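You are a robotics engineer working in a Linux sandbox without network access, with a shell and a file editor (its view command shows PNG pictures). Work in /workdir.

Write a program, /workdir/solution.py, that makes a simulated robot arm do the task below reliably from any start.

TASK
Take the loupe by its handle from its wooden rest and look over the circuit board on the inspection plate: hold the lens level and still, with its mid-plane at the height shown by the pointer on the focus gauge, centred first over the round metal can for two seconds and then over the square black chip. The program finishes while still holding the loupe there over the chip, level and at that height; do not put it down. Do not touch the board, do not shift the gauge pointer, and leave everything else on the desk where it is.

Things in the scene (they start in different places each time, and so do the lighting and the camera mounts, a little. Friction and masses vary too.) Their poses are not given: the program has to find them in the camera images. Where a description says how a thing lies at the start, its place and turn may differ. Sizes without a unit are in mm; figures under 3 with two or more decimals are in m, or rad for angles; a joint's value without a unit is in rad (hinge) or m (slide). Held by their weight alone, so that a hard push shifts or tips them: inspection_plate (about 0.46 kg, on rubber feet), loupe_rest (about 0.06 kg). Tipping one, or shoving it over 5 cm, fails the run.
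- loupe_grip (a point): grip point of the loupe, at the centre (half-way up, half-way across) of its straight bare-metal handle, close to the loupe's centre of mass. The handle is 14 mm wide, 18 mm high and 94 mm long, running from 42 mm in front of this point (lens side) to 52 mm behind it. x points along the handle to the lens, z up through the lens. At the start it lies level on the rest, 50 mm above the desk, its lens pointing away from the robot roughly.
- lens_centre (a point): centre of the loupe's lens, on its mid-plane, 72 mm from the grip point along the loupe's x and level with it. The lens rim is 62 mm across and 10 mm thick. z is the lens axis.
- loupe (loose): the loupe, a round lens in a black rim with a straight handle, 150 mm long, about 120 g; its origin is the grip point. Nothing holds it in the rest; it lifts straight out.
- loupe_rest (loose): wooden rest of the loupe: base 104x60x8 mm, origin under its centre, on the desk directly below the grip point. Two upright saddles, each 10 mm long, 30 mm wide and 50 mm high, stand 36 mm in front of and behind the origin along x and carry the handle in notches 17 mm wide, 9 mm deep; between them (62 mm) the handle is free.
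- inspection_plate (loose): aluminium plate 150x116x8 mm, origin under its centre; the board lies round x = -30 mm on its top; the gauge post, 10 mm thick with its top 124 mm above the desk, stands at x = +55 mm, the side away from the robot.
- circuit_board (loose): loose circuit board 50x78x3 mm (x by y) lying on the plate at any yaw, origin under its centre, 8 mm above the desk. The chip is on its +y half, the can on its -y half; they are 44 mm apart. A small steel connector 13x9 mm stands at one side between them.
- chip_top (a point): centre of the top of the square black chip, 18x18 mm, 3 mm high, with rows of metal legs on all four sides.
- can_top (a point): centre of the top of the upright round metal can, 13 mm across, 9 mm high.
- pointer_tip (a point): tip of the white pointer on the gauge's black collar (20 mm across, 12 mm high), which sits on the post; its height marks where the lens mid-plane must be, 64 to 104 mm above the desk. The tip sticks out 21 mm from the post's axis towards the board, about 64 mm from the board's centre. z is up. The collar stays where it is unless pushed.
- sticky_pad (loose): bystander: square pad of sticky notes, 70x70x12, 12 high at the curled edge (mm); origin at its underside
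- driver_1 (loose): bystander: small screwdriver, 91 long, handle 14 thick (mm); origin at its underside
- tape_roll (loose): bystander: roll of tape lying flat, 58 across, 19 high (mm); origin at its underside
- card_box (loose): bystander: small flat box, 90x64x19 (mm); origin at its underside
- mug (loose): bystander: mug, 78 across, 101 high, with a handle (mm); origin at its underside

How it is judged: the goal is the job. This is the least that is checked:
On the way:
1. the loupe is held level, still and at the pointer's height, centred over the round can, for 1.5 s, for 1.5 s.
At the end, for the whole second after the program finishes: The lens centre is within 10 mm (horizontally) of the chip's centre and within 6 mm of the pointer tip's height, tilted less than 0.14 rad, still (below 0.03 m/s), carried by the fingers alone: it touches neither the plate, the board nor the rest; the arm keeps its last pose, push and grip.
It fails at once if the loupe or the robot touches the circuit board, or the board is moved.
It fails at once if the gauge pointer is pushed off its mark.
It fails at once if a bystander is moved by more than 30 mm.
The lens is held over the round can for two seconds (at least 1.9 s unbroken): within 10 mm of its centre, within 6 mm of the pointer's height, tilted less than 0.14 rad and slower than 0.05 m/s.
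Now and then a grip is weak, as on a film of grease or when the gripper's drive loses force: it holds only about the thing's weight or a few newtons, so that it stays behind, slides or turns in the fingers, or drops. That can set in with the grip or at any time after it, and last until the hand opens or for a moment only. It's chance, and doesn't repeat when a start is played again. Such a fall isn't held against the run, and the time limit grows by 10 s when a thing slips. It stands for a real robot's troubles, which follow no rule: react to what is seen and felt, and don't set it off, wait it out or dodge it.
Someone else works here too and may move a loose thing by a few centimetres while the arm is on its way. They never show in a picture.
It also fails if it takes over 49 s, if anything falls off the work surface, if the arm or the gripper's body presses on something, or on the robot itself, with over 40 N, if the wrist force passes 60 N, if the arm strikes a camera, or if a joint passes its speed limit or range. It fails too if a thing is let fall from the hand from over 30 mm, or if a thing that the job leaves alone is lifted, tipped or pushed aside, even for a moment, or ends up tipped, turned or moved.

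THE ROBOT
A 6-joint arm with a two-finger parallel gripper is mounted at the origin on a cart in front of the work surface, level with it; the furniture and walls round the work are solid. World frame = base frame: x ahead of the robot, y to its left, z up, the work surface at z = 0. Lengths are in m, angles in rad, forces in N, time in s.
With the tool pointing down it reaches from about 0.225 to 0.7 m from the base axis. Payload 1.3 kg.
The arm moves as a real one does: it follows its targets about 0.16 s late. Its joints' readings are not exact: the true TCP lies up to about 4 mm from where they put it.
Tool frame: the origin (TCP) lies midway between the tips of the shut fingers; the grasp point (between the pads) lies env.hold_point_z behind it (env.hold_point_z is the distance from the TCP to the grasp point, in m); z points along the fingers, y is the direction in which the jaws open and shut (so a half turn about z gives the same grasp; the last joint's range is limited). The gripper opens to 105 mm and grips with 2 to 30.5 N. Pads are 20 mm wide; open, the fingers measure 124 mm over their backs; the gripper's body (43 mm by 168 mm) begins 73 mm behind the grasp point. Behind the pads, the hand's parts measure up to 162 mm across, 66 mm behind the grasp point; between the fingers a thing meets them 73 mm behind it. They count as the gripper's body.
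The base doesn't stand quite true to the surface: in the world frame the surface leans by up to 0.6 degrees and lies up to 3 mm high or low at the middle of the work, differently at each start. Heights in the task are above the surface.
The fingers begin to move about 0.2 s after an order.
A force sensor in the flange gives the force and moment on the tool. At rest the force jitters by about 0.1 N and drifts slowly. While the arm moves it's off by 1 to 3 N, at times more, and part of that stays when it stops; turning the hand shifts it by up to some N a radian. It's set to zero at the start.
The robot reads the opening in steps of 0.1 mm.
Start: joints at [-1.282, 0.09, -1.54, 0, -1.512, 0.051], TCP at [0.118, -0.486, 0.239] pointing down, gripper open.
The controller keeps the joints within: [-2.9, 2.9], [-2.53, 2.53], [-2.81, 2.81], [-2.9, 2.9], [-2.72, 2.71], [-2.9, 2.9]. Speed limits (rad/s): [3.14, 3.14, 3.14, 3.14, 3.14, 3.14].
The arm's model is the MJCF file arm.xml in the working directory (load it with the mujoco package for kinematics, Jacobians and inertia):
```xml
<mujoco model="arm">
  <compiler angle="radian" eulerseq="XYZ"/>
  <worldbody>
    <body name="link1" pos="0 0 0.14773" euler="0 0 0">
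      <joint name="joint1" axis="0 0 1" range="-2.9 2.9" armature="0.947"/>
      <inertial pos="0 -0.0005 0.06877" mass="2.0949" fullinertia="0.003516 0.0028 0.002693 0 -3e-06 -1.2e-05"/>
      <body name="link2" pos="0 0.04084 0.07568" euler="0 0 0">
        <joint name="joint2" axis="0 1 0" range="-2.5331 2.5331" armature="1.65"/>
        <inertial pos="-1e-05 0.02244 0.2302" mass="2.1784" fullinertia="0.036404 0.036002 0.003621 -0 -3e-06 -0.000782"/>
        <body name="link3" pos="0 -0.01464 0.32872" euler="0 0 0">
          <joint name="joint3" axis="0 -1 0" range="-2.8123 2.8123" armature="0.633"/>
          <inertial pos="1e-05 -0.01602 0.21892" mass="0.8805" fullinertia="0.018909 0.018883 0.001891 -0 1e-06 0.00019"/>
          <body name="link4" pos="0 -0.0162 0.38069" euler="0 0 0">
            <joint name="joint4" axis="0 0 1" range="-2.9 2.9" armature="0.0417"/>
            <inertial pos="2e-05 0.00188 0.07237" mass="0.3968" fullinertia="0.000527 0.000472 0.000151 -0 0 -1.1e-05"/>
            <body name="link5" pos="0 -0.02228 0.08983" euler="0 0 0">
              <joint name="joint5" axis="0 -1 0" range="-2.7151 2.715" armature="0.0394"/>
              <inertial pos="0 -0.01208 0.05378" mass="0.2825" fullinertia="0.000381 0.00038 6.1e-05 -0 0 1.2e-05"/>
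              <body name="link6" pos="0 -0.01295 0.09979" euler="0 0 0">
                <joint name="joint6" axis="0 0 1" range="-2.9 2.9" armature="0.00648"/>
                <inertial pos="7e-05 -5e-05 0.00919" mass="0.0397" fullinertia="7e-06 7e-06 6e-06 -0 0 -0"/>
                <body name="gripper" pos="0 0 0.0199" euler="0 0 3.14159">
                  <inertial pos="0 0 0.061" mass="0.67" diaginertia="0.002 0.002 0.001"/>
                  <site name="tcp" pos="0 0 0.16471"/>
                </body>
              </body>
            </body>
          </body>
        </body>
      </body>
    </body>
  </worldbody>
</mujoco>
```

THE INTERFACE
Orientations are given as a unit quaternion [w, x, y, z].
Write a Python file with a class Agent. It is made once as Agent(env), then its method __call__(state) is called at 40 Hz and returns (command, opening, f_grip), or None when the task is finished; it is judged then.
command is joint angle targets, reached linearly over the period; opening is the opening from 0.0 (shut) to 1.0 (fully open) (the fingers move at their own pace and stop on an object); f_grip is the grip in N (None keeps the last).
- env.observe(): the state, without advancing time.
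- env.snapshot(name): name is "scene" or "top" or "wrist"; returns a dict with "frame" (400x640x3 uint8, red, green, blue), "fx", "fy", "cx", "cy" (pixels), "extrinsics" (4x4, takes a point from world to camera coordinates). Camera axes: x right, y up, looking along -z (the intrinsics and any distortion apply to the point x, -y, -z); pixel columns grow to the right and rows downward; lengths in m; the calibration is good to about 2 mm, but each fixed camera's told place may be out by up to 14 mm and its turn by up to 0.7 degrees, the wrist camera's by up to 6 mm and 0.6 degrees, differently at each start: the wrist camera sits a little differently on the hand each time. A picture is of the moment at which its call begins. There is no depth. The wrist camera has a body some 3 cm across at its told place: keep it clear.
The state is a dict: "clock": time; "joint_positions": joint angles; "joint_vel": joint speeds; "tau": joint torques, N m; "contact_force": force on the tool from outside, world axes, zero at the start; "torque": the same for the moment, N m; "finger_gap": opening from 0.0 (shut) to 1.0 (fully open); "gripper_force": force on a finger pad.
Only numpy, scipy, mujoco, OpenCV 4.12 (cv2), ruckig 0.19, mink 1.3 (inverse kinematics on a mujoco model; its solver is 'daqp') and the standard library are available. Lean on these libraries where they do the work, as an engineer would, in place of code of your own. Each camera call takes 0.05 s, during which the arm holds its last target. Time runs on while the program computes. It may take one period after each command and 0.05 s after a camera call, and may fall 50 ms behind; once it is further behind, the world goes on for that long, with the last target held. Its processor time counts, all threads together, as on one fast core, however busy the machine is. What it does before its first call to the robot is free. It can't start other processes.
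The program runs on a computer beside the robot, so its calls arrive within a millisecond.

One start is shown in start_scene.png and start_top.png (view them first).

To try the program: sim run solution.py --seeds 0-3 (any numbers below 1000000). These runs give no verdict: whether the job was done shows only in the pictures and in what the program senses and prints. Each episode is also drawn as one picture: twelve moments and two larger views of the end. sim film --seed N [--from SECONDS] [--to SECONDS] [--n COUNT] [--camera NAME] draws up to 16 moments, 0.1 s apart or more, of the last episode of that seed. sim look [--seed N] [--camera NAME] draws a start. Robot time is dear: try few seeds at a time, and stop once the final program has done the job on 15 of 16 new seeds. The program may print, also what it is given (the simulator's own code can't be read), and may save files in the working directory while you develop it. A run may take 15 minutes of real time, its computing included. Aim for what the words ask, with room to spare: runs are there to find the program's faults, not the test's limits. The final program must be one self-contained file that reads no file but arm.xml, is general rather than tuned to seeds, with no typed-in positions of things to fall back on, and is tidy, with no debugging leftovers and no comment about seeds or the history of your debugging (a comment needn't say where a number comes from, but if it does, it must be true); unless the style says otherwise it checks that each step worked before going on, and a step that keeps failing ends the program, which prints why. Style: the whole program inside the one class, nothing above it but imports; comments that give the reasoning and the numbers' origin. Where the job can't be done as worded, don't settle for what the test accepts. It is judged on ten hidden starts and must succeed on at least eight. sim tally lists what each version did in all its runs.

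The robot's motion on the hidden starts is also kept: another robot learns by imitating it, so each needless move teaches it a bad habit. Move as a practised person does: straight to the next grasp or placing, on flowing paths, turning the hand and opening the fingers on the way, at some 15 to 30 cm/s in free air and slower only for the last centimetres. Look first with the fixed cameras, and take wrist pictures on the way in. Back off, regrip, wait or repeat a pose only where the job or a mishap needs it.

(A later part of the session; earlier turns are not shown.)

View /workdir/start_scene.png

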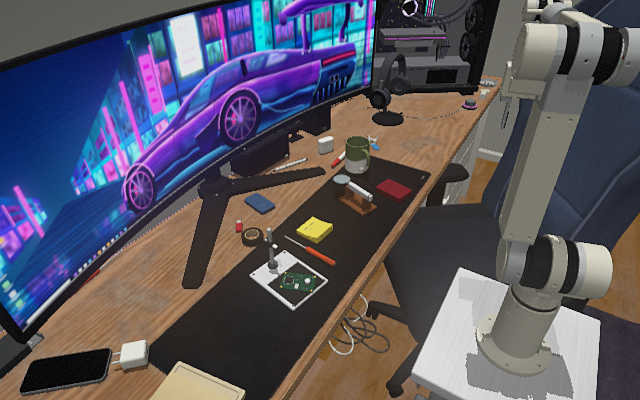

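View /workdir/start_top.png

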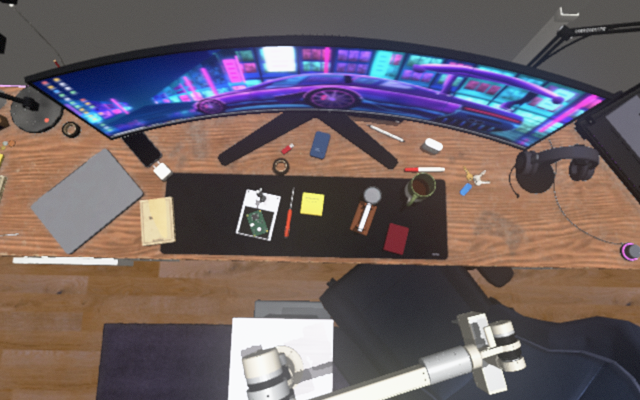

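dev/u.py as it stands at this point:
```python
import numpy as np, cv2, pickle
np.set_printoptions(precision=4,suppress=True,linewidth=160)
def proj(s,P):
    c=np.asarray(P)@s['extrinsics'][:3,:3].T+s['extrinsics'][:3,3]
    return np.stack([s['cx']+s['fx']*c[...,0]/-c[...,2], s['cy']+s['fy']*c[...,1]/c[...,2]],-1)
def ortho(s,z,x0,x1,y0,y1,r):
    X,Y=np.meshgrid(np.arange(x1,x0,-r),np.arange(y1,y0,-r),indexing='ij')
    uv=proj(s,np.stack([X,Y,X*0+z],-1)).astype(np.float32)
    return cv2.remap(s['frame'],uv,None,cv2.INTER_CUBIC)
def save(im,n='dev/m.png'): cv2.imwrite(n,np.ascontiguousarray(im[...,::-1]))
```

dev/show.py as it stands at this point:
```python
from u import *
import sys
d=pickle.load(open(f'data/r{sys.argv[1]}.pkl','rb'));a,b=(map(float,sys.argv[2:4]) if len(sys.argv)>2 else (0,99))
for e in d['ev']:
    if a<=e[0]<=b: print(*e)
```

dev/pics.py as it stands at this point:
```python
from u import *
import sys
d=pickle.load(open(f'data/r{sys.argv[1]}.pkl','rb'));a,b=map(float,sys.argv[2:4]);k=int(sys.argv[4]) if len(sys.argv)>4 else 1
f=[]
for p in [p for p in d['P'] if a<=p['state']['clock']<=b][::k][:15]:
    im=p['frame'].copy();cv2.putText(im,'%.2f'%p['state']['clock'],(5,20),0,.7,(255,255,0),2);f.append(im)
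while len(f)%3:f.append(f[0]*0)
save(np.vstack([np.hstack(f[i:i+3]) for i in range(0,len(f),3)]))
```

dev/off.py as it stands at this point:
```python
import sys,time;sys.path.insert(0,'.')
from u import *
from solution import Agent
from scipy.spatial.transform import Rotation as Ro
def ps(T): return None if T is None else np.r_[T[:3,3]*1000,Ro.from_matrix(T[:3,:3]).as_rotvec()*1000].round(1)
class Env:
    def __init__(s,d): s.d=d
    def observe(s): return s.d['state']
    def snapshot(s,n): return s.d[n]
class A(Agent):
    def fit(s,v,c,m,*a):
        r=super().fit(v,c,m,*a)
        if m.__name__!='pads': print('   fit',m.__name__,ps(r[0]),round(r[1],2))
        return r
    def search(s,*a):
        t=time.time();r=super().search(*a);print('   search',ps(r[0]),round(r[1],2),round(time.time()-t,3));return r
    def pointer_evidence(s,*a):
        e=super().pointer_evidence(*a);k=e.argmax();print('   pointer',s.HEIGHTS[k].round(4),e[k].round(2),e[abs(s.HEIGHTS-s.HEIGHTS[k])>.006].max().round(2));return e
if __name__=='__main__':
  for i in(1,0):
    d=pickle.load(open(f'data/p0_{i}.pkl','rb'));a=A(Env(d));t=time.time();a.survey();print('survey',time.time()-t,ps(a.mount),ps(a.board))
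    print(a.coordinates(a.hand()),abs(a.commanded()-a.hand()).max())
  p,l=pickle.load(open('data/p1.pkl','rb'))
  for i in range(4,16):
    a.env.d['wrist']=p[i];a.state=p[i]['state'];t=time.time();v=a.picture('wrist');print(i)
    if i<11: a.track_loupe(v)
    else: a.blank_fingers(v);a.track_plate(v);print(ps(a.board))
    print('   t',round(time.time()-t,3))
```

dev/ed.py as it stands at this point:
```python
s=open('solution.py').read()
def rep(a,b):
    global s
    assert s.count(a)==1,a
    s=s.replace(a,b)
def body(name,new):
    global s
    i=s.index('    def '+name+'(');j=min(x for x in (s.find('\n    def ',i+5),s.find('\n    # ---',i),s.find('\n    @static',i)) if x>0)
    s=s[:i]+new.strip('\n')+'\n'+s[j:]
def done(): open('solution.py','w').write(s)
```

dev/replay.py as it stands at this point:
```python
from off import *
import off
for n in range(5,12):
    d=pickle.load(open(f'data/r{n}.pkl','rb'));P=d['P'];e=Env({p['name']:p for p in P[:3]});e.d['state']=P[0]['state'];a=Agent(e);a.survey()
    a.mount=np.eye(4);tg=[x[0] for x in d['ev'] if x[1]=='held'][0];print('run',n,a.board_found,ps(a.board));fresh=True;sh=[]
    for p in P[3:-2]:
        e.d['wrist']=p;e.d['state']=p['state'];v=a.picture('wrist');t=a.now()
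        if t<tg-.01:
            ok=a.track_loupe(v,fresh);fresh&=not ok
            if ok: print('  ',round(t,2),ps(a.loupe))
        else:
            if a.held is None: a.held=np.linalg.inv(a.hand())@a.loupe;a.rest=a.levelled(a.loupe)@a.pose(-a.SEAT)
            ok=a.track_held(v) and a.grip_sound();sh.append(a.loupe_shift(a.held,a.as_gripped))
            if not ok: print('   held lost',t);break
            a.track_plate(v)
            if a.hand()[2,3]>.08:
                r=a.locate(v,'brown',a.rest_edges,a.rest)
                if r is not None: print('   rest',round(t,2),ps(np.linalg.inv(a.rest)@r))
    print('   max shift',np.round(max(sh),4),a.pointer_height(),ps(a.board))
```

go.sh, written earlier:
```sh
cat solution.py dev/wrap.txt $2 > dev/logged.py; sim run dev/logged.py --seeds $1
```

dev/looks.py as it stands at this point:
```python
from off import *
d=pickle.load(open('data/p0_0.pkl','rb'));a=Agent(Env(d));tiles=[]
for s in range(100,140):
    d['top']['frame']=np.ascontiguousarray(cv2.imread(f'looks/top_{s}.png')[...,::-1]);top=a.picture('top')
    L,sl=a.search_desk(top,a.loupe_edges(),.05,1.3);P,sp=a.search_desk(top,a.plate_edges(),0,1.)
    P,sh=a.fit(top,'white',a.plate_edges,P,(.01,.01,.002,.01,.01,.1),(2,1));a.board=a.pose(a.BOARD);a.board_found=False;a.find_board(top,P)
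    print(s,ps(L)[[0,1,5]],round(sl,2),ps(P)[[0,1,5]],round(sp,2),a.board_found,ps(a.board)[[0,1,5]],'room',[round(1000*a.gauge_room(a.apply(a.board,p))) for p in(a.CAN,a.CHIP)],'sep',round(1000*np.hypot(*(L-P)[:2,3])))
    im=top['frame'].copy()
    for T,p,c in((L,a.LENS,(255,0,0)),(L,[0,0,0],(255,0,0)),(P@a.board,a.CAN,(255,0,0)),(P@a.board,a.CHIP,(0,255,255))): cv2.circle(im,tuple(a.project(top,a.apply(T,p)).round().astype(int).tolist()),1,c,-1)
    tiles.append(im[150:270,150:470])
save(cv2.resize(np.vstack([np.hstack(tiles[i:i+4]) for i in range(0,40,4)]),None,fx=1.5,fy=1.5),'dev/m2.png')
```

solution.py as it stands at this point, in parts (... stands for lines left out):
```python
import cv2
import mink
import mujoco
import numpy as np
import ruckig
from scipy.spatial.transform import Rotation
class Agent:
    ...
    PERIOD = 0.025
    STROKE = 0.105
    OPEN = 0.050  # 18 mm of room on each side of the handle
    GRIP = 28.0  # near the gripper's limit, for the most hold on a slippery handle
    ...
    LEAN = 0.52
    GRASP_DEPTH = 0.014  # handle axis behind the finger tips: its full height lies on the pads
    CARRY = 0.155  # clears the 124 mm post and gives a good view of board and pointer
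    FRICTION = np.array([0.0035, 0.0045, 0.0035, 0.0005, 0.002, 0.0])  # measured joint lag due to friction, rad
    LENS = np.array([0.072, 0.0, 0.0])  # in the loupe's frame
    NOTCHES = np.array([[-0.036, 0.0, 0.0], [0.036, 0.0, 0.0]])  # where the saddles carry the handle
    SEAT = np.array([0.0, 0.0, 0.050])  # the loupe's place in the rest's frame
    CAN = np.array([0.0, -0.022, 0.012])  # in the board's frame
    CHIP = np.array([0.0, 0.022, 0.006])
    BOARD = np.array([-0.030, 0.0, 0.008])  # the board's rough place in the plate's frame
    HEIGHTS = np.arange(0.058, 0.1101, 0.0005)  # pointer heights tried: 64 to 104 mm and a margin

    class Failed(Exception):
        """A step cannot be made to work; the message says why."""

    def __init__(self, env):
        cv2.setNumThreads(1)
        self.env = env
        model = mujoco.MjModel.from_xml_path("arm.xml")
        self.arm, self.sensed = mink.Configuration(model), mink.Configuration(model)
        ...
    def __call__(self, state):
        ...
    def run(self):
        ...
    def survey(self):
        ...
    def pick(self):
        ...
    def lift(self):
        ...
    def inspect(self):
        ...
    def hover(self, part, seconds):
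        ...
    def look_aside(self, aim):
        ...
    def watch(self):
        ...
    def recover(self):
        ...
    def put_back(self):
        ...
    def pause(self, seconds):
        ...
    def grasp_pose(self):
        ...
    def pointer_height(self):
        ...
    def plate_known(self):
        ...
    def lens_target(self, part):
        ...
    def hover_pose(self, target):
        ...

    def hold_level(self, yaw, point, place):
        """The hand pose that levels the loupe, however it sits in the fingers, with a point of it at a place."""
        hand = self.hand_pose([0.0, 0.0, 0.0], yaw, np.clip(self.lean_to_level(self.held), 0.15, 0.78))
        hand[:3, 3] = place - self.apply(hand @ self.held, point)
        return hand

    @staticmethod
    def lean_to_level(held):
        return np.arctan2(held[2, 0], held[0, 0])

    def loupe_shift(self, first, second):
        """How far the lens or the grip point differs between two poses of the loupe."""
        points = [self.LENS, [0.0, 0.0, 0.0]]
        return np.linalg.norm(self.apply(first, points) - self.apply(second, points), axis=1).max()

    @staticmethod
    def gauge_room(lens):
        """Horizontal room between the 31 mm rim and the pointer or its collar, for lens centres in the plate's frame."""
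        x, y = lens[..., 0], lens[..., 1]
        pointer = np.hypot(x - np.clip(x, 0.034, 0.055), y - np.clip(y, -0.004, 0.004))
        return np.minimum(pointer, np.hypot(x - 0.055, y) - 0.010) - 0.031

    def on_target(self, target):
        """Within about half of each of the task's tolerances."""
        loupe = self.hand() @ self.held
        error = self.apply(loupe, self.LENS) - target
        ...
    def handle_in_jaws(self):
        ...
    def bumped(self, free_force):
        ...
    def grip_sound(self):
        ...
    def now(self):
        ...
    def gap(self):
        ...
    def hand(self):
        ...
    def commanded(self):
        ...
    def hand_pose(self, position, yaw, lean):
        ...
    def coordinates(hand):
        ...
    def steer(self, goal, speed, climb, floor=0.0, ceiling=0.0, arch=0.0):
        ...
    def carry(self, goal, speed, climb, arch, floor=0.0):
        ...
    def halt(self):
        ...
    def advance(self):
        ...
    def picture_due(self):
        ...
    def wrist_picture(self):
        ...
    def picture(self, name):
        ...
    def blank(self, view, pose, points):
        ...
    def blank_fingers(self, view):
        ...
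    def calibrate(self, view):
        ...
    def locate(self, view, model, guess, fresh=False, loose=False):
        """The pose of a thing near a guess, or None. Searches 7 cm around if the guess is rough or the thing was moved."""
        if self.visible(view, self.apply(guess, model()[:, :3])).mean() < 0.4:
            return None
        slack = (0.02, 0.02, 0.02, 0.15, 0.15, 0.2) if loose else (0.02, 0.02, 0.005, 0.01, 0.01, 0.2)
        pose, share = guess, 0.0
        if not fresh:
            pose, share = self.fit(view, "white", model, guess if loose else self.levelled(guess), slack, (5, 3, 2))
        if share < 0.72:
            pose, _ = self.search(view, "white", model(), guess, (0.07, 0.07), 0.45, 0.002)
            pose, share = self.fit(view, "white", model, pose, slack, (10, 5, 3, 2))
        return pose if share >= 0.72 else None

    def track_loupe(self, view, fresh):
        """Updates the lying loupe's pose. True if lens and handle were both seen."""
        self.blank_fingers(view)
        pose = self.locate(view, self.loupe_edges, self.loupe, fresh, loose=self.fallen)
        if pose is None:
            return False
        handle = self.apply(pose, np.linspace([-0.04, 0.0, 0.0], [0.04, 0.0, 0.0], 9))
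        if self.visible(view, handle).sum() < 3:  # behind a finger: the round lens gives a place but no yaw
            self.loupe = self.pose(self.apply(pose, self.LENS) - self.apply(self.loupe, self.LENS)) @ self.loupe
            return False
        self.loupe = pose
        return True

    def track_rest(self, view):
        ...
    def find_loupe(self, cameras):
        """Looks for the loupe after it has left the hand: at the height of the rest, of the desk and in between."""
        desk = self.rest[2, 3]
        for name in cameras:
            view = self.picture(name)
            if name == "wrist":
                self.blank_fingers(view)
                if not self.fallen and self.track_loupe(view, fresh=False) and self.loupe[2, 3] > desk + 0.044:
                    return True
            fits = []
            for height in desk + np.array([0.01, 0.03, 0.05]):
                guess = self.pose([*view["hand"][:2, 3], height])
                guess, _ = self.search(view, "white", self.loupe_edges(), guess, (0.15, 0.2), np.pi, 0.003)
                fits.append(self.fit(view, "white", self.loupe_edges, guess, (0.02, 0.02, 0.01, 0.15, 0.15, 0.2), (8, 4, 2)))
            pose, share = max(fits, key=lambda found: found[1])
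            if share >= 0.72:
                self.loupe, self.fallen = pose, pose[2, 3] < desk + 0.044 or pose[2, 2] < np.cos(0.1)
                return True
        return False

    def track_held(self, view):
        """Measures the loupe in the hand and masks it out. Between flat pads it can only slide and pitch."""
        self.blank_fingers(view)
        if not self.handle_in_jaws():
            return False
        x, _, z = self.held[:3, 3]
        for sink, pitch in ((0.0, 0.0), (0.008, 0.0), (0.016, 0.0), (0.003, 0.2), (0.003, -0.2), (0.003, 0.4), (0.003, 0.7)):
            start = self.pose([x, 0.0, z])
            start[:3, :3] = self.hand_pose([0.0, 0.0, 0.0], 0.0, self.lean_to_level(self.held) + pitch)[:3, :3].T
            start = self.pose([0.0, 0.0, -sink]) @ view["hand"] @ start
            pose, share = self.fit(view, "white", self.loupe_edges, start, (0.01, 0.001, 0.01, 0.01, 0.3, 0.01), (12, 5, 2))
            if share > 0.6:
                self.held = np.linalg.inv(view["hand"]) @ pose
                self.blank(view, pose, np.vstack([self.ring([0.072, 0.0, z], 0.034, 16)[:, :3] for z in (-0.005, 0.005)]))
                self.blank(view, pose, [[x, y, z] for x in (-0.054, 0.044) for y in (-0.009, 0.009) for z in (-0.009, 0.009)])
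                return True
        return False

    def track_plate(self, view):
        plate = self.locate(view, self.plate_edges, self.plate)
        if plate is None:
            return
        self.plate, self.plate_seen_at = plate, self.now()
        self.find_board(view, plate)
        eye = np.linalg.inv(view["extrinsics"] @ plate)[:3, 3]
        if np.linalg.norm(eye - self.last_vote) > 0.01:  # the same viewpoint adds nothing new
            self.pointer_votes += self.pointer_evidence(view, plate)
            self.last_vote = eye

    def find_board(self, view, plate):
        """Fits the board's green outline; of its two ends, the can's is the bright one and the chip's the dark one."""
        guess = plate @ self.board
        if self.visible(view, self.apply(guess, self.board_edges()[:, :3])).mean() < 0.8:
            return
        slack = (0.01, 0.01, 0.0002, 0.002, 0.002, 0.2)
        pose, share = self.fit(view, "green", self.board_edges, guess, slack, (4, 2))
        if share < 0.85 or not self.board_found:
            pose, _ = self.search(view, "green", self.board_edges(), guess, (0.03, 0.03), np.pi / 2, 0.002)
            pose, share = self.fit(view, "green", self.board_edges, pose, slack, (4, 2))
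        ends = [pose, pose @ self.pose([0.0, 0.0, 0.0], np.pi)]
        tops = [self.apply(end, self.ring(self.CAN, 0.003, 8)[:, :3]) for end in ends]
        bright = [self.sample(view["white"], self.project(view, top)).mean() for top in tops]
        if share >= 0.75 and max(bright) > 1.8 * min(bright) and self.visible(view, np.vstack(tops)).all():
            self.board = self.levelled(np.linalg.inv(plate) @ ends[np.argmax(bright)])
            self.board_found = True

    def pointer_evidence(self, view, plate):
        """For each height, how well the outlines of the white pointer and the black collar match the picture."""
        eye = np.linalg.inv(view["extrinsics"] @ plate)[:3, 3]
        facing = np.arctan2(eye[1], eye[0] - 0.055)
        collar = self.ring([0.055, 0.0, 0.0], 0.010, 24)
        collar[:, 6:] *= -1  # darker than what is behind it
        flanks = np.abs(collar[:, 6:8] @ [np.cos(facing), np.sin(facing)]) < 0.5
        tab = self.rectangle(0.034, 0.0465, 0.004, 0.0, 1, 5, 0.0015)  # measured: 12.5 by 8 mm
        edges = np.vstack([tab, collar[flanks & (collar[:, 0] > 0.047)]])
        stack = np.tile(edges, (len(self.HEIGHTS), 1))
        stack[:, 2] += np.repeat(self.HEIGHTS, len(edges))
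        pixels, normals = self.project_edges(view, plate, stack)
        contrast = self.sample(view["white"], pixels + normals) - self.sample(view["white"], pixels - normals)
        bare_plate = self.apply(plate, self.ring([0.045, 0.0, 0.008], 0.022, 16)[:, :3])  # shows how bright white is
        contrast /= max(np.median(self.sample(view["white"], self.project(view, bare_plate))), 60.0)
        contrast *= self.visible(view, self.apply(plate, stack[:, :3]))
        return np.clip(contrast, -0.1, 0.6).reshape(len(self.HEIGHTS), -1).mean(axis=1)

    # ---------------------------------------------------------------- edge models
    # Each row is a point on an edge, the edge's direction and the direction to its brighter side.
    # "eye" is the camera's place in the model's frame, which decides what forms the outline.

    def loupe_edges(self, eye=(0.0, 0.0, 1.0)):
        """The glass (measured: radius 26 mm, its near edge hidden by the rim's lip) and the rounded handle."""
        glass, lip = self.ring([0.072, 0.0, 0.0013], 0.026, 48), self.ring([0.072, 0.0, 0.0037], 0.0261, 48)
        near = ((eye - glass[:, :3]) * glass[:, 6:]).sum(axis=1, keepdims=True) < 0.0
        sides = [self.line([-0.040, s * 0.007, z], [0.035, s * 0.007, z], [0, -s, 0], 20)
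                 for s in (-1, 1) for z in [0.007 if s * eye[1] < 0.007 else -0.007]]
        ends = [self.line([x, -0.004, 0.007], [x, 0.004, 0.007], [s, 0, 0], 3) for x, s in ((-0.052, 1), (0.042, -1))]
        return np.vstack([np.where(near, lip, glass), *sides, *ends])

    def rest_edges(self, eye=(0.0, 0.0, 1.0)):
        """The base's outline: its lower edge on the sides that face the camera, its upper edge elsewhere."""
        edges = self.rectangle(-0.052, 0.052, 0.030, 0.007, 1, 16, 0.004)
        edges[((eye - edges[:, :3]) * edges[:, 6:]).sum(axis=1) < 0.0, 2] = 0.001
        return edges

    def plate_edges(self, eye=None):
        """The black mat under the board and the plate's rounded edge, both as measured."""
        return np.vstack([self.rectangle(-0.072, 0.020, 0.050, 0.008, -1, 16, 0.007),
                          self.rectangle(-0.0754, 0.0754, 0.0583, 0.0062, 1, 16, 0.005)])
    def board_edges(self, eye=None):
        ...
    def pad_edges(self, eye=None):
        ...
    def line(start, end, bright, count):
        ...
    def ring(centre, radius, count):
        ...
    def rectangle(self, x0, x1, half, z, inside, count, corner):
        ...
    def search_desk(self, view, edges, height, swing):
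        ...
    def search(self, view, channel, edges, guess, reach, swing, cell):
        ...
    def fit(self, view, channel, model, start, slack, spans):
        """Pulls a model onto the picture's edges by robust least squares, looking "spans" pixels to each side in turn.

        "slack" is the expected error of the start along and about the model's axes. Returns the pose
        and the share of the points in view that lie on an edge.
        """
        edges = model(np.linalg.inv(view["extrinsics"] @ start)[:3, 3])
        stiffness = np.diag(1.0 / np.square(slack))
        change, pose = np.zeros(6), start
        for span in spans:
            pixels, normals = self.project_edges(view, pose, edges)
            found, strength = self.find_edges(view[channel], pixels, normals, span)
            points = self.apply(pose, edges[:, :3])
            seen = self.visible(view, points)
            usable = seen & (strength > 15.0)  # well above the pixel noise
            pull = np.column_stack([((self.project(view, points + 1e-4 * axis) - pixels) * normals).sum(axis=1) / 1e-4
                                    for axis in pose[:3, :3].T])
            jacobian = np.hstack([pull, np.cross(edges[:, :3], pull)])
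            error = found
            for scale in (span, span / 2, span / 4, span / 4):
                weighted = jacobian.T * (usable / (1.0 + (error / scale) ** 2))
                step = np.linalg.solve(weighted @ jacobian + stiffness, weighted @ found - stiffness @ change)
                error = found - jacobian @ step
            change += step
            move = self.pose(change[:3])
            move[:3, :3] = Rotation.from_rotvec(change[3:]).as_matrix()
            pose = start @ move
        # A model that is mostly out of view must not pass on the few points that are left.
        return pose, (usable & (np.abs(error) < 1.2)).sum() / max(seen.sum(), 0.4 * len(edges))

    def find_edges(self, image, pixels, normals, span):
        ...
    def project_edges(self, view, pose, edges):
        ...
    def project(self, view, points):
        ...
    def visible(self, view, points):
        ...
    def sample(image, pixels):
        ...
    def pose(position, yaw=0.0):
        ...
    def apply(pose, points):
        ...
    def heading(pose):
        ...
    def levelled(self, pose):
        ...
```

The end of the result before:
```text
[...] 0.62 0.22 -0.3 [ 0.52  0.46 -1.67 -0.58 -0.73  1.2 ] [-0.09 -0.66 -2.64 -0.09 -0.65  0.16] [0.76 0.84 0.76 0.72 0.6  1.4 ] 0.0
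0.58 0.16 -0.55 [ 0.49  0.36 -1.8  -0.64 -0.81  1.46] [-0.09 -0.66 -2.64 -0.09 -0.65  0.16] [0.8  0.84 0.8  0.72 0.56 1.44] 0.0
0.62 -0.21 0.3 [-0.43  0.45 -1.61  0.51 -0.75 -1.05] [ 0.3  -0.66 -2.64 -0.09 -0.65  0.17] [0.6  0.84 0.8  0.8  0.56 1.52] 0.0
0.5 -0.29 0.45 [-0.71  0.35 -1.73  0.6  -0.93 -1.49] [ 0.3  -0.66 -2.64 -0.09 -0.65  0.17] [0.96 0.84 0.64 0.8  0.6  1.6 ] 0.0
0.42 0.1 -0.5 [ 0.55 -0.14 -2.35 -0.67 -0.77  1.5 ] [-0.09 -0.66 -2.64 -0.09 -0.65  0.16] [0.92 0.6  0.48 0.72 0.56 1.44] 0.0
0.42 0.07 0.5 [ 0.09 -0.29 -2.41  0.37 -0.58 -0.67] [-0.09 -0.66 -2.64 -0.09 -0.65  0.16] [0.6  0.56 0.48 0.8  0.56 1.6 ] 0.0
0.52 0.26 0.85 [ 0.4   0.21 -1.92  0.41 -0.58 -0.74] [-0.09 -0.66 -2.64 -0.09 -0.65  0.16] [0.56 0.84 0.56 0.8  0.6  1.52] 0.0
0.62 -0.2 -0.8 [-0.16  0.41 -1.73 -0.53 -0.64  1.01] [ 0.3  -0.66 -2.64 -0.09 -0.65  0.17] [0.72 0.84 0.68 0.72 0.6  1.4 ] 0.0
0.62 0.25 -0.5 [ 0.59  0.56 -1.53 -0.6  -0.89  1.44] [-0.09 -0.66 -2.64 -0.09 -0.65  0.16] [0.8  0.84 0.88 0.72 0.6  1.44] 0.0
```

```bash
cd /workdir; cat > dev/stats.py <<'E'
from u import *
import sys
for n in sys.argv[1:]:
    d=pickle.load(open(f'data/r{n}.pkl','rb'));L=d['L'];tg=[e[0] for e in d['ev'] if e[1]=='held'][0]
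    P=np.array([l[2][:3,3] for l in L if l[0]['clock']<tg+.05]);g=P[-1]
    k=[i for i in range(len(P)) if P[i,2]-g[2]<.1][0];print(n,'approach off',np.linalg.norm((P[k::4]-g)[:,:2],axis=1).round(3)*1000,'z',((P[k::4]-g)[:,2]*1000).round(0))
    H=[l[2] for l in L if l[0]['clock']>tg];yaw=np.arctan2(H[0][1,0],H[0][0,0]);D=np.array([h[:3,3]-H[0][:3,3] for h in H[:40]]);D=D[D[:,2]<.01]
    print('  lift lat/along',abs(D[:,:2]@[-np.sin(yaw),np.cos(yaw)]).max().round(4),abs(D[:,:2]@[np.cos(yaw),np.sin(yaw)]).max().round(4),'min j3',min(l[1][2] for l in L).round(2),'held share',min(e[4] for e in d['ev'] if e[1]=='fit' and e[2]=='loupe_edges' and e[0]>=tg),'cpu',sorted(round(l[5],3) for l in L)[-4:])
E
sh dev/go.sh 103,111,132,138 2>&1 || true
```

```text
seed 103: ran (13.93 s, 0.48 s of it while the program computed)
  peaks (forces smoothed over 0.04 s; joint_speed as a share of its limit): {'wrist_N': 1.76, 'joint_speed': 0.27}
  printed:
    Done at 12.5 s: the lens is over the chip, 68.0 mm above the desk.
    log 14 can True h 68.0 [(68.0, 0.51), (68.0, 0.2), (67.5, 0.33), (68.0, 0.13)] board True searches [0.1, 0.1, 3.56, 3.76, 3.96, 4.16, 4.36, 4.96, 7.48]
    force range [28. 28. 28.] slips 0 board [-25.4, -2.5, 8.0, 0.0, 0.0, -1553.5]
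    held first/last [2.2, 0.3, -0.2] -0.5 13.8 28.0 | [2.3, 1.5, -0.2] -0.503 13.8 28.0 err [-0.1 -0.5  0. ]
seed 111: ran (11.64 s, 0.47 s of it while the program computed)
  peaks (forces smoothed over 0.04 s; joint_speed as a share of its limit): {'wrist_N': 1.86, 'joint_speed': 0.34}
  printed:
    Done at 10.2 s: the lens is over the chip, 89.0 mm above the desk.
    log 12 can True h 89.0 [(90.0, 0.53), (89.0, 0.3), (89.0, 0.3), (88.5, 0.27)] board True searches [0.1, 0.1, 2.22, 5.19]
    force range [28. 28. 28.] slips 0 board [-30.9, -1.1, 8.1, 0.0, 0.0, -1228.8]
    held first/last [-0.4, 0.1, 0.7] -0.509 13.8 28.0 | [-0.5, 0.2, 1.2] -0.508 13.8 28.0 err [ 0.1  0.5 -0.4]
seed 132: ran (13.83 s, 0.48 s of it while the program computed)
  peaks (forces smoothed over 0.04 s; joint_speed as a share of its limit): {'wrist_N': 1.89, 'joint_speed': 0.19}
  printed:
    Done at 12.4 s: the lens is over the chip, 73.5 mm above the desk.
    log 15 can True h 73.5 [(74.0, 0.54), (73.5, 0.33)] board True searches [0.1, 0.1, 3.66, 3.86, 4.06, 7.78]
    force range [28. 28. 28.] slips 0 board [-25.5, 1.4, 8.0, 0.0, 0.0, 1623.9]
    held first/last [1.3, 0.1, -0.1] -0.508 13.8 28.0 | [1.2, 0.2, 0.3] -0.507 13.8 28.0 err [-0.2 -0.2 -0.3]
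seed 138: ran (11.77 s, 0.44 s of it while the program computed)
  peaks (forces smoothed over 0.04 s; joint_speed as a share of its limit): {'wrist_N': 2.0, 'joint_speed': 0.52}
  printed:
    Done at 10.3 s: the lens is over the chip, 100.5 mm above the desk.
    log 13 can True h 100.5 [(100.5, 0.44), (100.0, 0.42), (101.0, 0.26), (100.5, 0.2), (100.5, 0.2)] board True searches [0.1, 0.1, 1.99, 5.32]
    force range [28. 28. 28.] slips 0 board [-32.5, -1.8, 8.1, 0.0, 0.0, -840.7]
    held first/last [0.8, 0.2, 0.4] -0.508 13.8 28.0 | [0.7, 0.3, 0.9] -0.504 13.8 28.0 err [-0.3  0.2  0. ]
seed 103 drawn, picture: /workdir/pics/film_16_103.png
seed 111 drawn, picture: /workdir/pics/film_16_111.png
seed 132 drawn, picture: /workdir/pics/film_16_132.png
seed 138 drawn, picture: /workdir/pics/film_16_138.png
4 run
```

```bash
cd /workdir; python dev/stats.py 12 13 14 15; python dev/show.py 14 3 5.6; python dev/pics.py 14 3.5 5.6
cat > dev/check.py <<'E'
# independent check of the end pose with the fixed cameras: triangulate the glass, anchored on the plate
from off import *
from scipy.optimize import least_squares
tiles=[]
for n in sys.argv[1:]:
    d=pickle.load(open(f'data/r{n}.pkl','rb'));P=d['P'];e=Env({p['name']:p for p in P[:3]});e.d['state']=P[0]['state'];a=Agent(e)
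    h=a.HEIGHTS[d['votes'].argmax()];a.board=d['board'];chip=a.apply(d['board'],a.CHIP);row=[]
    for first,last in((P[1],P[-2]),(P[0],P[-1])):
        e.d[first['name']]=first;v=a.picture(first['name']);pl=a.locate(v,a.plate_edges,d['plate'],True)
        if pl is None: pl=a.fit(v,'white',a.plate_edges,a.search(v,'white',a.plate_edges(),d['plate'],(.07,.07),.4,.002)[0],(.01,.01,.002,.01,.01,.1),(2,1))[0]
        c=a.project(v,a.apply(pl,[0,0,.05])).astype(int);w=50 if first is P[1] else 35;k=400/(2*w)
        im=cv2.resize(cv2.copyMakeBorder(last['frame'],60,60,60,60,0)[c[1]+60-w:c[1]+60+w,c[0]+60-w:c[0]+60+w],(400,400),interpolation=cv2.INTER_CUBIC)
        for q in np.vstack([a.ring([*chip[:2],h+.002],.026,20)[:,:3],[[.034,0,h]]]):
            cv2.circle(im,tuple(((a.project(v,a.apply(pl,q))-c+w+.5)*k).astype(int).tolist()),2,(255,0,255),-1)
        cv2.putText(im,n,(5,20),0,.7,(255,255,0),2);row.append(im)
    tiles.append(np.vstack(row))
save(np.hstack(tiles),'dev/m2.png')
E
python dev/check.py 12 13 14 15
```

View /workdir/dev/m2.png

View /workdir/dev/m.png

```text
12 approach off [15.  5.  1.  1.  2.  1.  0.  0.] z [97. 78. 48. 20.  8.  1. -0.  0.]
  lift lat/along 0.0004 0.0022 min j3 -2.32 held share 0.93 cpu [0.01, 0.03, 0.032, 0.558]
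13 approach off [17.  5.  0.  1.  1.  1.  0.  0.] z [93. 75. 45. 18.  6.  1. -0.  0.]
  lift lat/along 0.0007 0.0006 min j3 -2.62 held share 0.95 cpu [0.009, 0.032, 0.033, 0.554]
14 approach off [22. 20. 10.  4.  2.  1.  0.  0.  0.  0.] z [90. 73. 49. 29. 20.  7.  1. -0.  0.  0.]
  lift lat/along 0.0001 0.0012 min j3 -2.67 held share 0.74 cpu [0.03, 0.032, 0.032, 0.547]
15 approach off [5. 3. 3. 3. 1. 1. 0. 0. 0.] z [100.  69.  40.  22.   5.   1.  -0.  -0.   0.]
  lift lat/along 0.0002 0.001 min j3 -2.63 held share 0.78 cpu [0.029, 0.029, 0.037, 0.571]
3.56 search [569.0, 156.0, 50.0, 0.0, 0.0, 235.0] 0.62
3.56 fit loupe_edges [568.3, 158.8, 51.5, 0.6, -1.3, 220.5] 0.71
3.76 search [569.0, 152.0, 50.0, 0.0, 0.0, 325.0] 0.67
3.76 fit loupe_edges [568.3, 155.4, 52.0, 2.4, -1.2, 263.9] 0.69
3.96 search [569.0, 152.0, 50.0, 0.0, 0.0, 325.0] 0.71
3.96 fit loupe_edges [568.2, 154.2, 50.9, 3.8, -1.0, 285.5] 0.71
4.16 search [569.0, 152.0, 50.0, 0.0, 0.0, 325.0] 0.46
4.16 fit loupe_edges [568.1, 152.4, 51.5, 0.5, -0.1, 309.1] 1.0
4.36 search [568.4, 151.3, 51.5, 0.0, 0.0, 325.0] 0.68
4.36 fit loupe_edges [568.5, 151.8, 48.9, -3.3, -1.4, 318.0] 1.0
4.56 fit loupe_edges [568.6, 151.4, 48.5, -1.7, -2.9, 317.8] 0.82
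4.76 fit loupe_edges [568.8, 151.1, 48.9, -1.9, -4.7, 320.1] 0.82
4.96 fit loupe_edges [569.3, 150.6, 48.9, -3.7, -7.3, 325.9] 0.72
4.96 search [568.8, 151.1, 48.9, 0.0, 0.0, 320.1] 0.65
4.96 fit loupe_edges [569.2, 150.7, 49.0, -3.7, -7.3, 324.6] 0.73
5.16 fit loupe_edges [569.6, 150.3, 48.9, -2.8, -8.0, 329.3] 0.79
```

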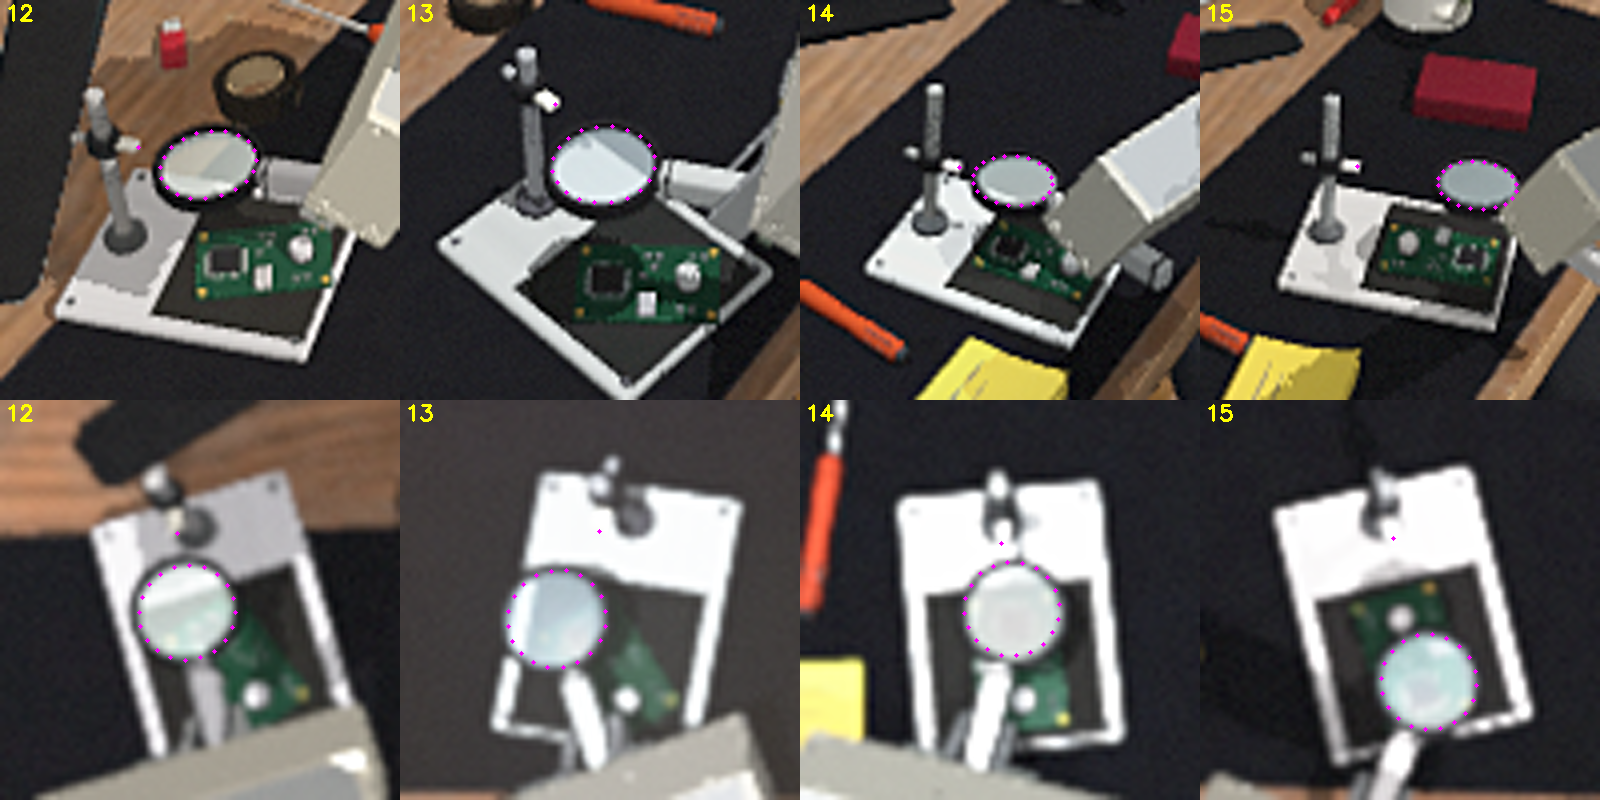

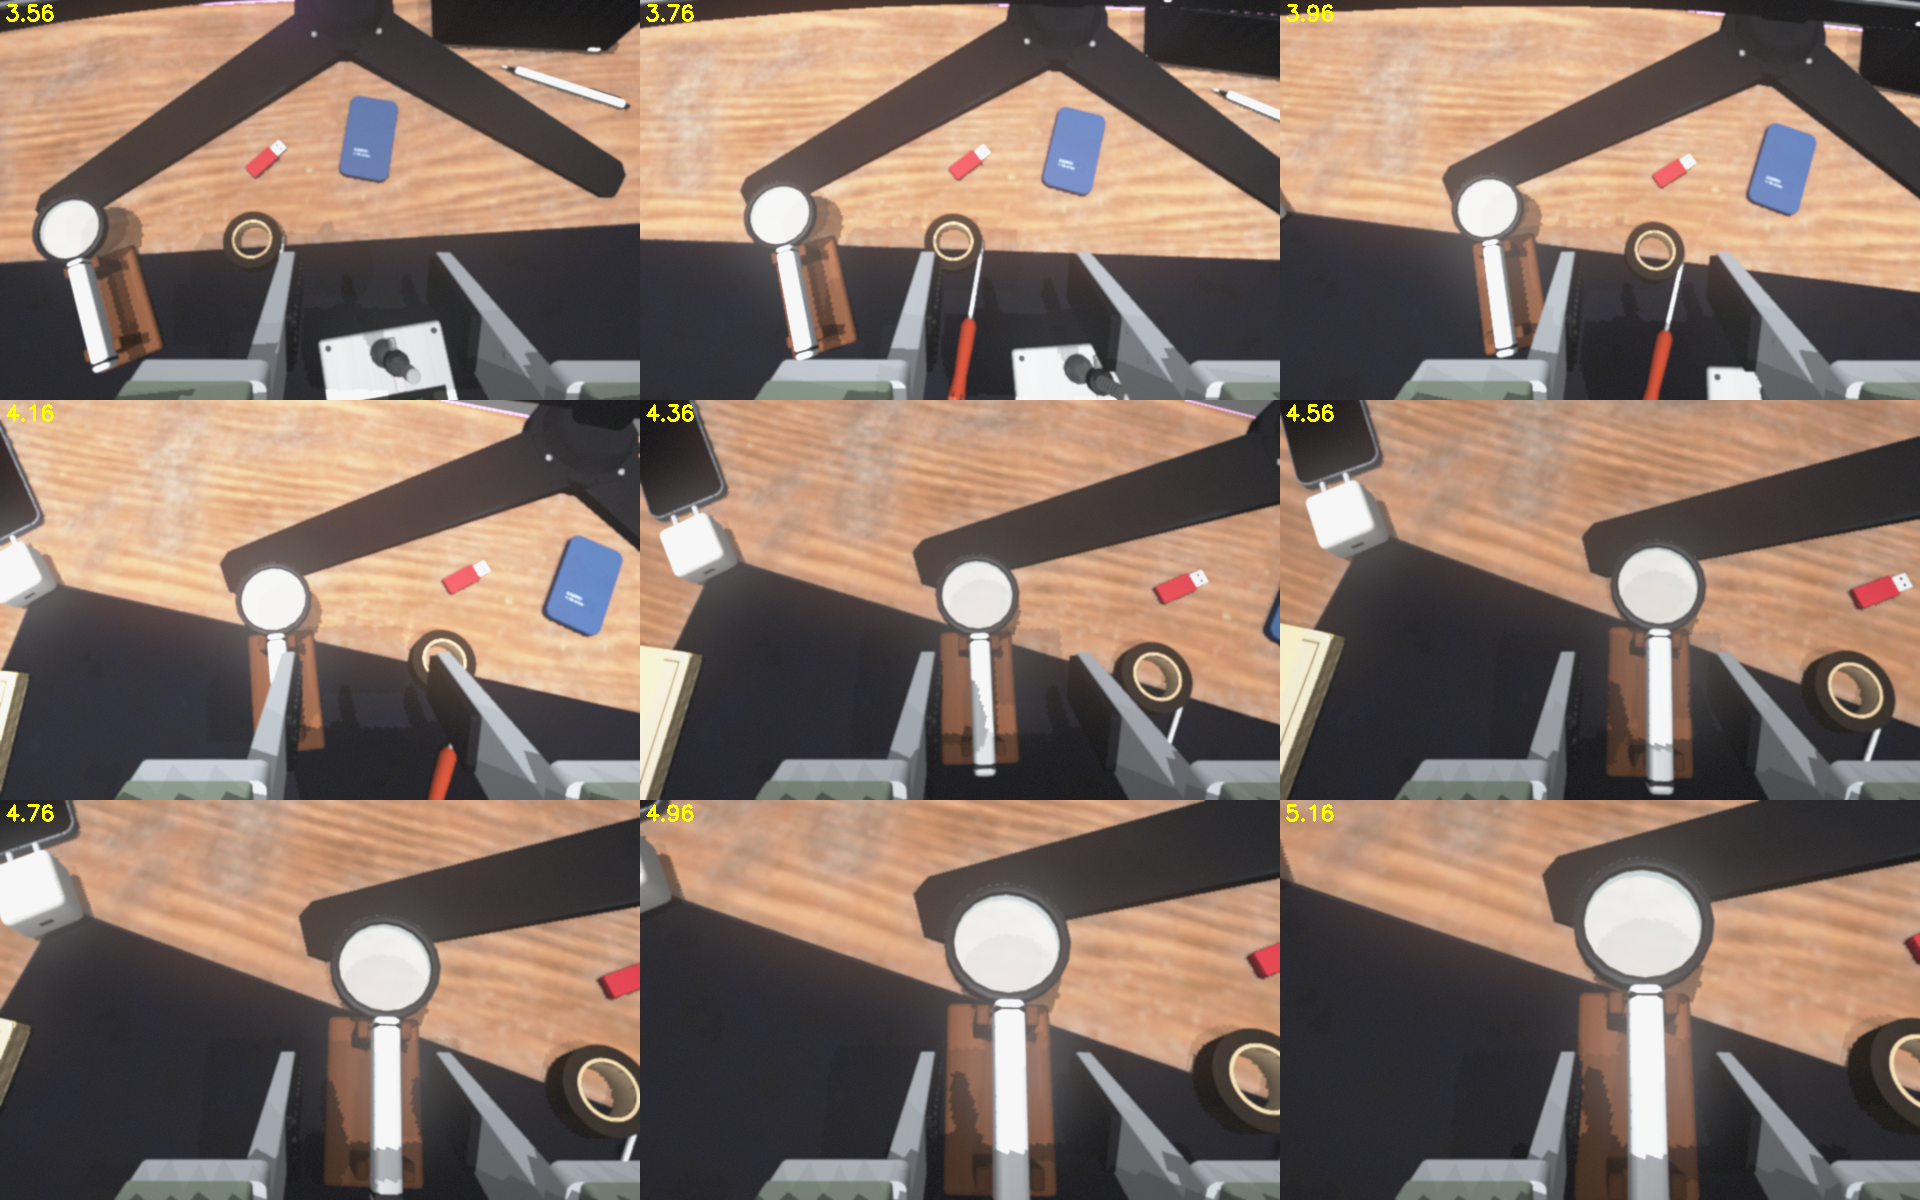

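```bash
cd /workdir; cat > dev/e2.py <<'E'
from ed import *
body('loupe_edges','''
    def loupe_edges(self, eye=(0.0, 0.0, 1.0)):
        """Mostly the glass, which shows well in any light (measured: radius 26 mm, near edge hidden by the rim's lip)."""
        glass, lip = self.ring([0.072, 0.0, 0.0013], 0.026, 80), self.ring([0.072, 0.0, 0.0037], 0.0261, 80)
        near = ((eye - glass[:, :3]) * glass[:, 6:]).sum(axis=1, keepdims=True) < 0.0
        return np.vstack([np.where(near, lip, glass), self.handle_edges(eye)])

    def handle_edges(self, eye=(0.0, 0.0, 1.0)):
        """The outline runs along the handle's rounded corners, 7 mm above or below its axis as measured."""
        sides = [self.line([-0.040, s * 0.007, z], [0.035, s * 0.007, z], [0, -s, 0], 16)
                 for s in (-1, 1) for z in [0.007 if s * eye[1] < 0.007 else -0.007]]
        ends = [self.line([x, -0.004, 0.007], [x, 0.004, 0.007], [s, 0, 0], 3) for x, s in ((-0.052, 1), (0.042, -1))]
        return np.vstack(sides + ends)
''')
rep('''        handle = self.apply(pose, np.linspace([-0.04, 0.0, 0.0], [0.04, 0.0, 0.0], 9))
        if self.visible(view, handle).sum() < 3:  # behind a finger: the round lens gives a place but no yaw
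''','''        handle = self.handle_edges(self.eye(view, pose))
        offset, strength = self.find_edges(view["white"], *self.project_edges(view, pose, handle), 4)
        matched = (np.abs(offset) < 2.5) & (strength > 15.0) & self.visible(view, self.apply(pose, handle[:, :3]))
        if matched.sum() < 14:  # the handle is behind a finger: the round lens gives a place but no yaw
''')
rep('''        eye = np.linalg.inv(view["extrinsics"] @ plate)[:3, 3]
        if''','''        eye = self.eye(view, plate)
        if''')
rep('eye = np.linalg.inv(view["extrinsics"] @ plate)[:3, 3]','eye = self.eye(view, plate)')
rep('model(np.linalg.inv(view["extrinsics"] @ start)[:3, 3])','model(self.eye(view, start))')
rep('''    @staticmethod
    def sample(''','''    @staticmethod
    def eye(view, pose):
        return np.linalg.inv(view["extrinsics"] @ pose)[:3, 3]

    @staticmethod
    def sample(''')
rep("if share < 0.72:","if share < self.MATCH:");rep("pose if share >= 0.72 else","pose if share >= self.MATCH else");rep("if share >= 0.72:","if share >= 0.75:")
rep("            if share > 0.6:\n                self.held","            if share >= self.MATCH:\n                self.held")
rep("\n    class Failed","    MATCH = 0.68  # share of a model's points that must lie on edges; a fit on the wrong edges reaches about half\n\n    class Failed")
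done()
E
python dev/e2.py; cat > dev/replay.py <<'E'
from off import *
class B(Agent):
    def fit(s,v,c,m,*a):
        r=super().fit(v,c,m,*a);s.sh.setdefault(m.__name__+s.ph,[]).append(round(float(r[1]),2));return r
for n in map(int,sys.argv[1:]):
    d=pickle.load(open(f'data/r{n}.pkl','rb'));P=d['P'];e=Env({p['name']:p for p in P[:3]});e.d['state']=P[0]['state'];a=B(e);a.sh={};a.ph='S';a.survey()
    a.mount=np.eye(4);tg=[x[0] for x in d['ev'] if x[1]=='held'][0];print('run',n);fresh=True;sh=[];T=[]
    for p in P[3:-2]:
        e.d['wrist']=p;e.d['state']=p['state'];v=a.picture('wrist');t=a.now()
        if t<tg-.01:
            a.ph='A';ok=a.track_loupe(v,fresh);fresh&=not ok;T.append((ok,a.loupe))
        else:
            a.ph='H'
            if a.held is None: a.held=np.linalg.inv(a.hand())@a.loupe;a.rest=a.levelled(a.loupe)@a.pose(-a.SEAT)
            ok=a.track_held(v) and a.grip_sound();sh.append(a.loupe_shift(a.held,a.as_gripped))
            if not ok: print('   held lost',t);break
            a.track_plate(v)
    print('  ',[(int(ok),round(1000*float(a.loupe_shift(x,a.loupe)))) for ok,x in T],'max shift',np.round(max(sh),4))
    print('  ',a.sh['loupe_edgesA'],'held',min(a.sh['loupe_edgesH']),'plate',a.sh['plate_edgesS'],sorted(a.sh['plate_edgesH'])[:5],'pads',max(a.sh['pad_edgesS']),'board',min(a.sh.get('board_edgesH',[9])))
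E
python dev/replay.py 5 6 7 8 9 10 12 13 14 15
```

```text
run 5
   [(0, 14), (0, 14), (0, 14), (0, 5), (0, 4), (0, 4), (1, 1), (1, 0)] max shift 0.0007
   [1.0, 0.99, 0.98, 0.98, 0.88] held 0.87 plate [0.98, 0.99] [0.39, 0.92, 0.93, 0.93, 0.95] pads 1.0 board 0.96
run 6
   [(0, 6), (0, 6), (0, 5), (0, 4), (0, 4), (1, 1), (1, 0), (1, 0)] max shift 0.0009
   [1.0, 0.93, 1.0, 1.0, 1.0, 0.88] held 0.86 plate [0.87, 0.95] [0.94, 0.94, 0.94, 0.94, 0.94] pads 1.0 board 1.0
run 7
   [(0, 18), (1, 4), (1, 4), (1, 4), (1, 3), (1, 2), (1, 1), (1, 0), (1, 0)] max shift 0.001
   [0.99, 1.0, 1.0, 0.91, 1.0, 1.0, 0.98, 0.89] held 0.87 plate [0.86, 0.98] [0.48, 0.95, 0.95, 0.95, 0.95] pads 1.0 board 0.98
run 8
   [(0, 9), (0, 5), (0, 4), (0, 4), (0, 3), (1, 2), (1, 1), (1, 0)] max shift 0.0008
   [0.99, 0.98, 0.93, 0.99, 1.0, 1.0, 0.99] held 0.96 plate [0.95, 0.98] [0.54, 0.92, 0.94, 0.94, 0.94] pads 1.0 board 0.55
run 9
   [(0, 7), (0, 7), (0, 7), (0, 7), (0, 2), (1, 2), (1, 1), (1, 1), (1, 0), (1, 0), (1, 0)] max shift 0.0006
   [0.98, 1.0, 1.0, 0.93, 0.89, 0.89, 0.92] held 0.88 plate [0.98, 0.98] [0.94, 0.94, 0.94, 0.94, 0.94] pads 1.0 board 0.98
run 10
   [(0, 6), (0, 6), (0, 5), (0, 5), (0, 4), (1, 2), (1, 0), (1, 0), (1, 0)] max shift 0.001
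   [1.0, 0.98, 0.99, 0.98, 1.0, 1.0, 0.99] held 0.89 plate [0.95, 0.98] [0.95, 0.95, 0.96, 0.96, 0.96] pads 1.0 board 0.98
run 12
   [(0, 15), (1, 3), (1, 4), (1, 4), (1, 4), (1, 3), (1, 1), (1, 0)] max shift 0.0007
   [0.98, 1.0, 1.0, 1.0, 1.0, 1.0, 1.0] held 0.96 plate [0.93, 0.98] [0.02, 0.76, 0.85, 0.91, 0.92] pads 1.0 board 0.96
run 13
   [(1, 5), (1, 5), (1, 5), (1, 2), (1, 2), (1, 1), (1, 1), (1, 0)] max shift 0.0008
   [0.97, 1.0, 1.0, 1.0, 0.91, 1.0, 1.0, 1.0] held 0.96 plate [0.95, 0.98] [0.38, 0.92, 0.93, 0.93, 0.94] pads 1.0 board 0.95
run 14
   [(0, 24), (0, 3), (1, 5), (1, 3), (0, 4), (1, 1), (1, 1), (1, 1), (1, 0), (1, 0)] max shift 0.0014
   [0.83, 0.81, 0.81, 1.0, 1.0, 0.9, 0.9, 0.9, 0.9] held 0.85 plate [0.91, 0.98] [0.17, 0.95, 0.95, 0.95, 0.95] pads 1.0 board 9
run 15
   [(0, 12), (0, 6), (1, 11), (1, 11), (1, 11), (1, 8), (1, 4), (1, 1), (1, 0)] max shift 0.0008
   [0.78, 0.83, 0.93, 0.99, 0.99, 1.0, 1.0, 1.0] held 0.87 plate [0.98, 0.99] [0.06, 0.78, 0.81, 0.83, 0.85] pads 1.0 board 9
```

```bash
cd /workdir; cat > dev/e3.py <<'E'
from ed import *
rep('''            self.loupe = self.pose(self.apply(pose, self.LENS) - self.apply(self.loupe, self.LENS)) @ self.loupe
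            return False
''','''            shift = self.apply(pose, self.LENS) - self.apply(self.loupe, self.LENS)
            self.loupe = self.pose(shift) @ self.loupe
            return not fresh and np.linalg.norm(shift) < 0.003
''')
rep("True if lens and handle were both seen.","True if the picture shows the whole pose or confirms it.")
rep("self.board_edges()[:, :3])).mean() < 0.8:","self.board_edges()[:, :3])).mean() < 0.55:")
rep('''            self.board = self.levelled(np.linalg.inv(plate) @ ends[np.argmax(bright)])
            self.board_found = True
''','''            pose, self.board_found = ends[np.argmax(bright)], True
        elif share < 0.85 or pose[:3, 0] @ guess[:3, 0] < 0.95:  # with an end hidden, only a good fit of like yaw counts
            return
        self.board = self.levelled(np.linalg.inv(plate) @ pose)
''')
done()
E
python dev/e3.py
cat > dev/injA.txt <<'E'
    def inject(s,r):
        if s.held is not None and not hasattr(s,'t0'): s.t0=s.now()
        if hasattr(s,'t0') and s.opening>0: s.off=True
        if hasattr(s,'t0') and not hasattr(s,'off'):
            s.state_force=1
            return r[0],(.1345 if s.hand()[2,3]<s.loupe[2,3]+.028 else 0),2.
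        return r
    def grip_sound(s):
        if not hasattr(s,'off'): s.state=dict(s.state,gripper_force=28.)
        return super().grip_sound()
E
cat > dev/injB.txt <<'E'
    def inject(s,r):
        if s.held is not None and not hasattr(s,'t0') and np.hypot(*(s.commanded()-s.rest)[:2,3])>.075: s.t0=s.now()
        if hasattr(s,'t0') and s.now()<s.t0+.3: return r[0],.16,r[2]
        return r
E
cat > dev/injC.txt <<'E'
    def inject(s,r):
        if s.held is not None and not hasattr(s,'t0') and np.linalg.norm(s.apply(s.hand()@s.held,s.LENS)-s.lens_target(s.CAN))<.003: s.t0=s.now()
        if hasattr(s,'t0') and s.opening>0: s.off=True
        if hasattr(s,'t0') and not hasattr(s,'off'): return r[0],0,2.
        return r
E
sh dev/go.sh 200 dev/injA.txt; sh dev/go.sh 105 dev/injB.txt; sh dev/go.sh 125 dev/injC.txt
```

```text
seed 200: ran (13.91 s, 0.46 s of it while the program computed)
  peaks (forces smoothed over 0.04 s; joint_speed as a share of its limit): {'wrist_N': 2.3, 'joint_speed': 0.45}
  printed:
    The grip failed at 4.6 s; taking the loupe again.
    Done at 12.5 s: the lens is over the chip, 83.5 mm above the desk.
    log 16 can True h 83.5 [(82.5, 0.51), (83.5, 0.2)] board True searches [0.1, 0.1, 2.41, 2.61, 2.81, 5.31, 7.06, 7.26, 7.46, 7.66, 7.66, 7.86, 8.06]
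    force range [ 2. 28. 28.] slips 0 board [-26.2, 0.2, 8.0, -0.0, -0.0, -2274.8]
    held first/last [-0.1, 0.0, 0.6] -0.502 14.0 2.0 | [1.5, -0.1, -0.1] -0.496 13.8 28.0 err [-0.3 -0.2 -0.6]
seed 200 drawn, picture: /workdir/pics/film_17_200.png
1 run
seed 105: ran (15.83 s, 0.98 s of it while the program computed)
  peaks (forces smoothed over 0.04 s; joint_speed as a share of its limit): {'wrist_N': 17.58, 'joint_speed': 0.62}
  printed:
    The grip failed at 5.5 s; taking the loupe again.
    Done at 14.4 s: the lens is over the chip, 86.0 mm above the desk.
    log 17 can True h 86.0 [(86.5, 0.44), (86.0, 0.39), (86.5, 0.31), (86.5, 0.19), (85.5, 0.3)] board True searches [0.1, 0.1, 2.12, 2.33, 6.28, 6.28, 6.28, 6.91, 9.38]
    force range [ 0.  27.9 28. ] slips 0 board [-32.3, -2.5, 8.3, 0.0, 0.0, -282.0]
    held first/last [0.3, 0.1, 0.1] -0.514 13.8 27.9 | [-2.5, 0.1, 10.2] -0.545 13.8 28.0 err [ 0.3  0.2 -0.4]
seed 105 drawn, picture: /workdir/pics/film_18_105.png
1 run
seed 125: ran (19.14 s, 0.44 s of it while the program computed)
  peaks (forces smoothed over 0.04 s; joint_speed as a share of its limit): {'wrist_N': 2.27, 'joint_speed': 0.25}
  printed:
    The grip failed at 7.4 s; taking the loupe again.
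    Done at 17.7 s: the lens is over the chip, 65.0 mm above the desk.
    log 18 can True h 65.0 [(68.0, 0.28), (65.0, 0.18), (65.0, 0.22), (65.0, 0.24), (65.0, 0.17), (65.0, 0.23), (66.0, 0.25)] board True searches [0.1, 0.1, 2.24, 5.82, 10.57]
    force range [ 2.  2. 28.] slips 0 board [-28.0, -2.9, 8.2, 0.0, 0.0, -1436.3]
    held first/last [0.2, 0.1, 0.8] -0.506 13.8 28.0 | [0.5, 0.0, 0.3] -0.503 13.8 28.0 err [-0.1 -0.4 -1. ]
seed 125 drawn, picture: /workdir/pics/film_19_125.png
1 run
```

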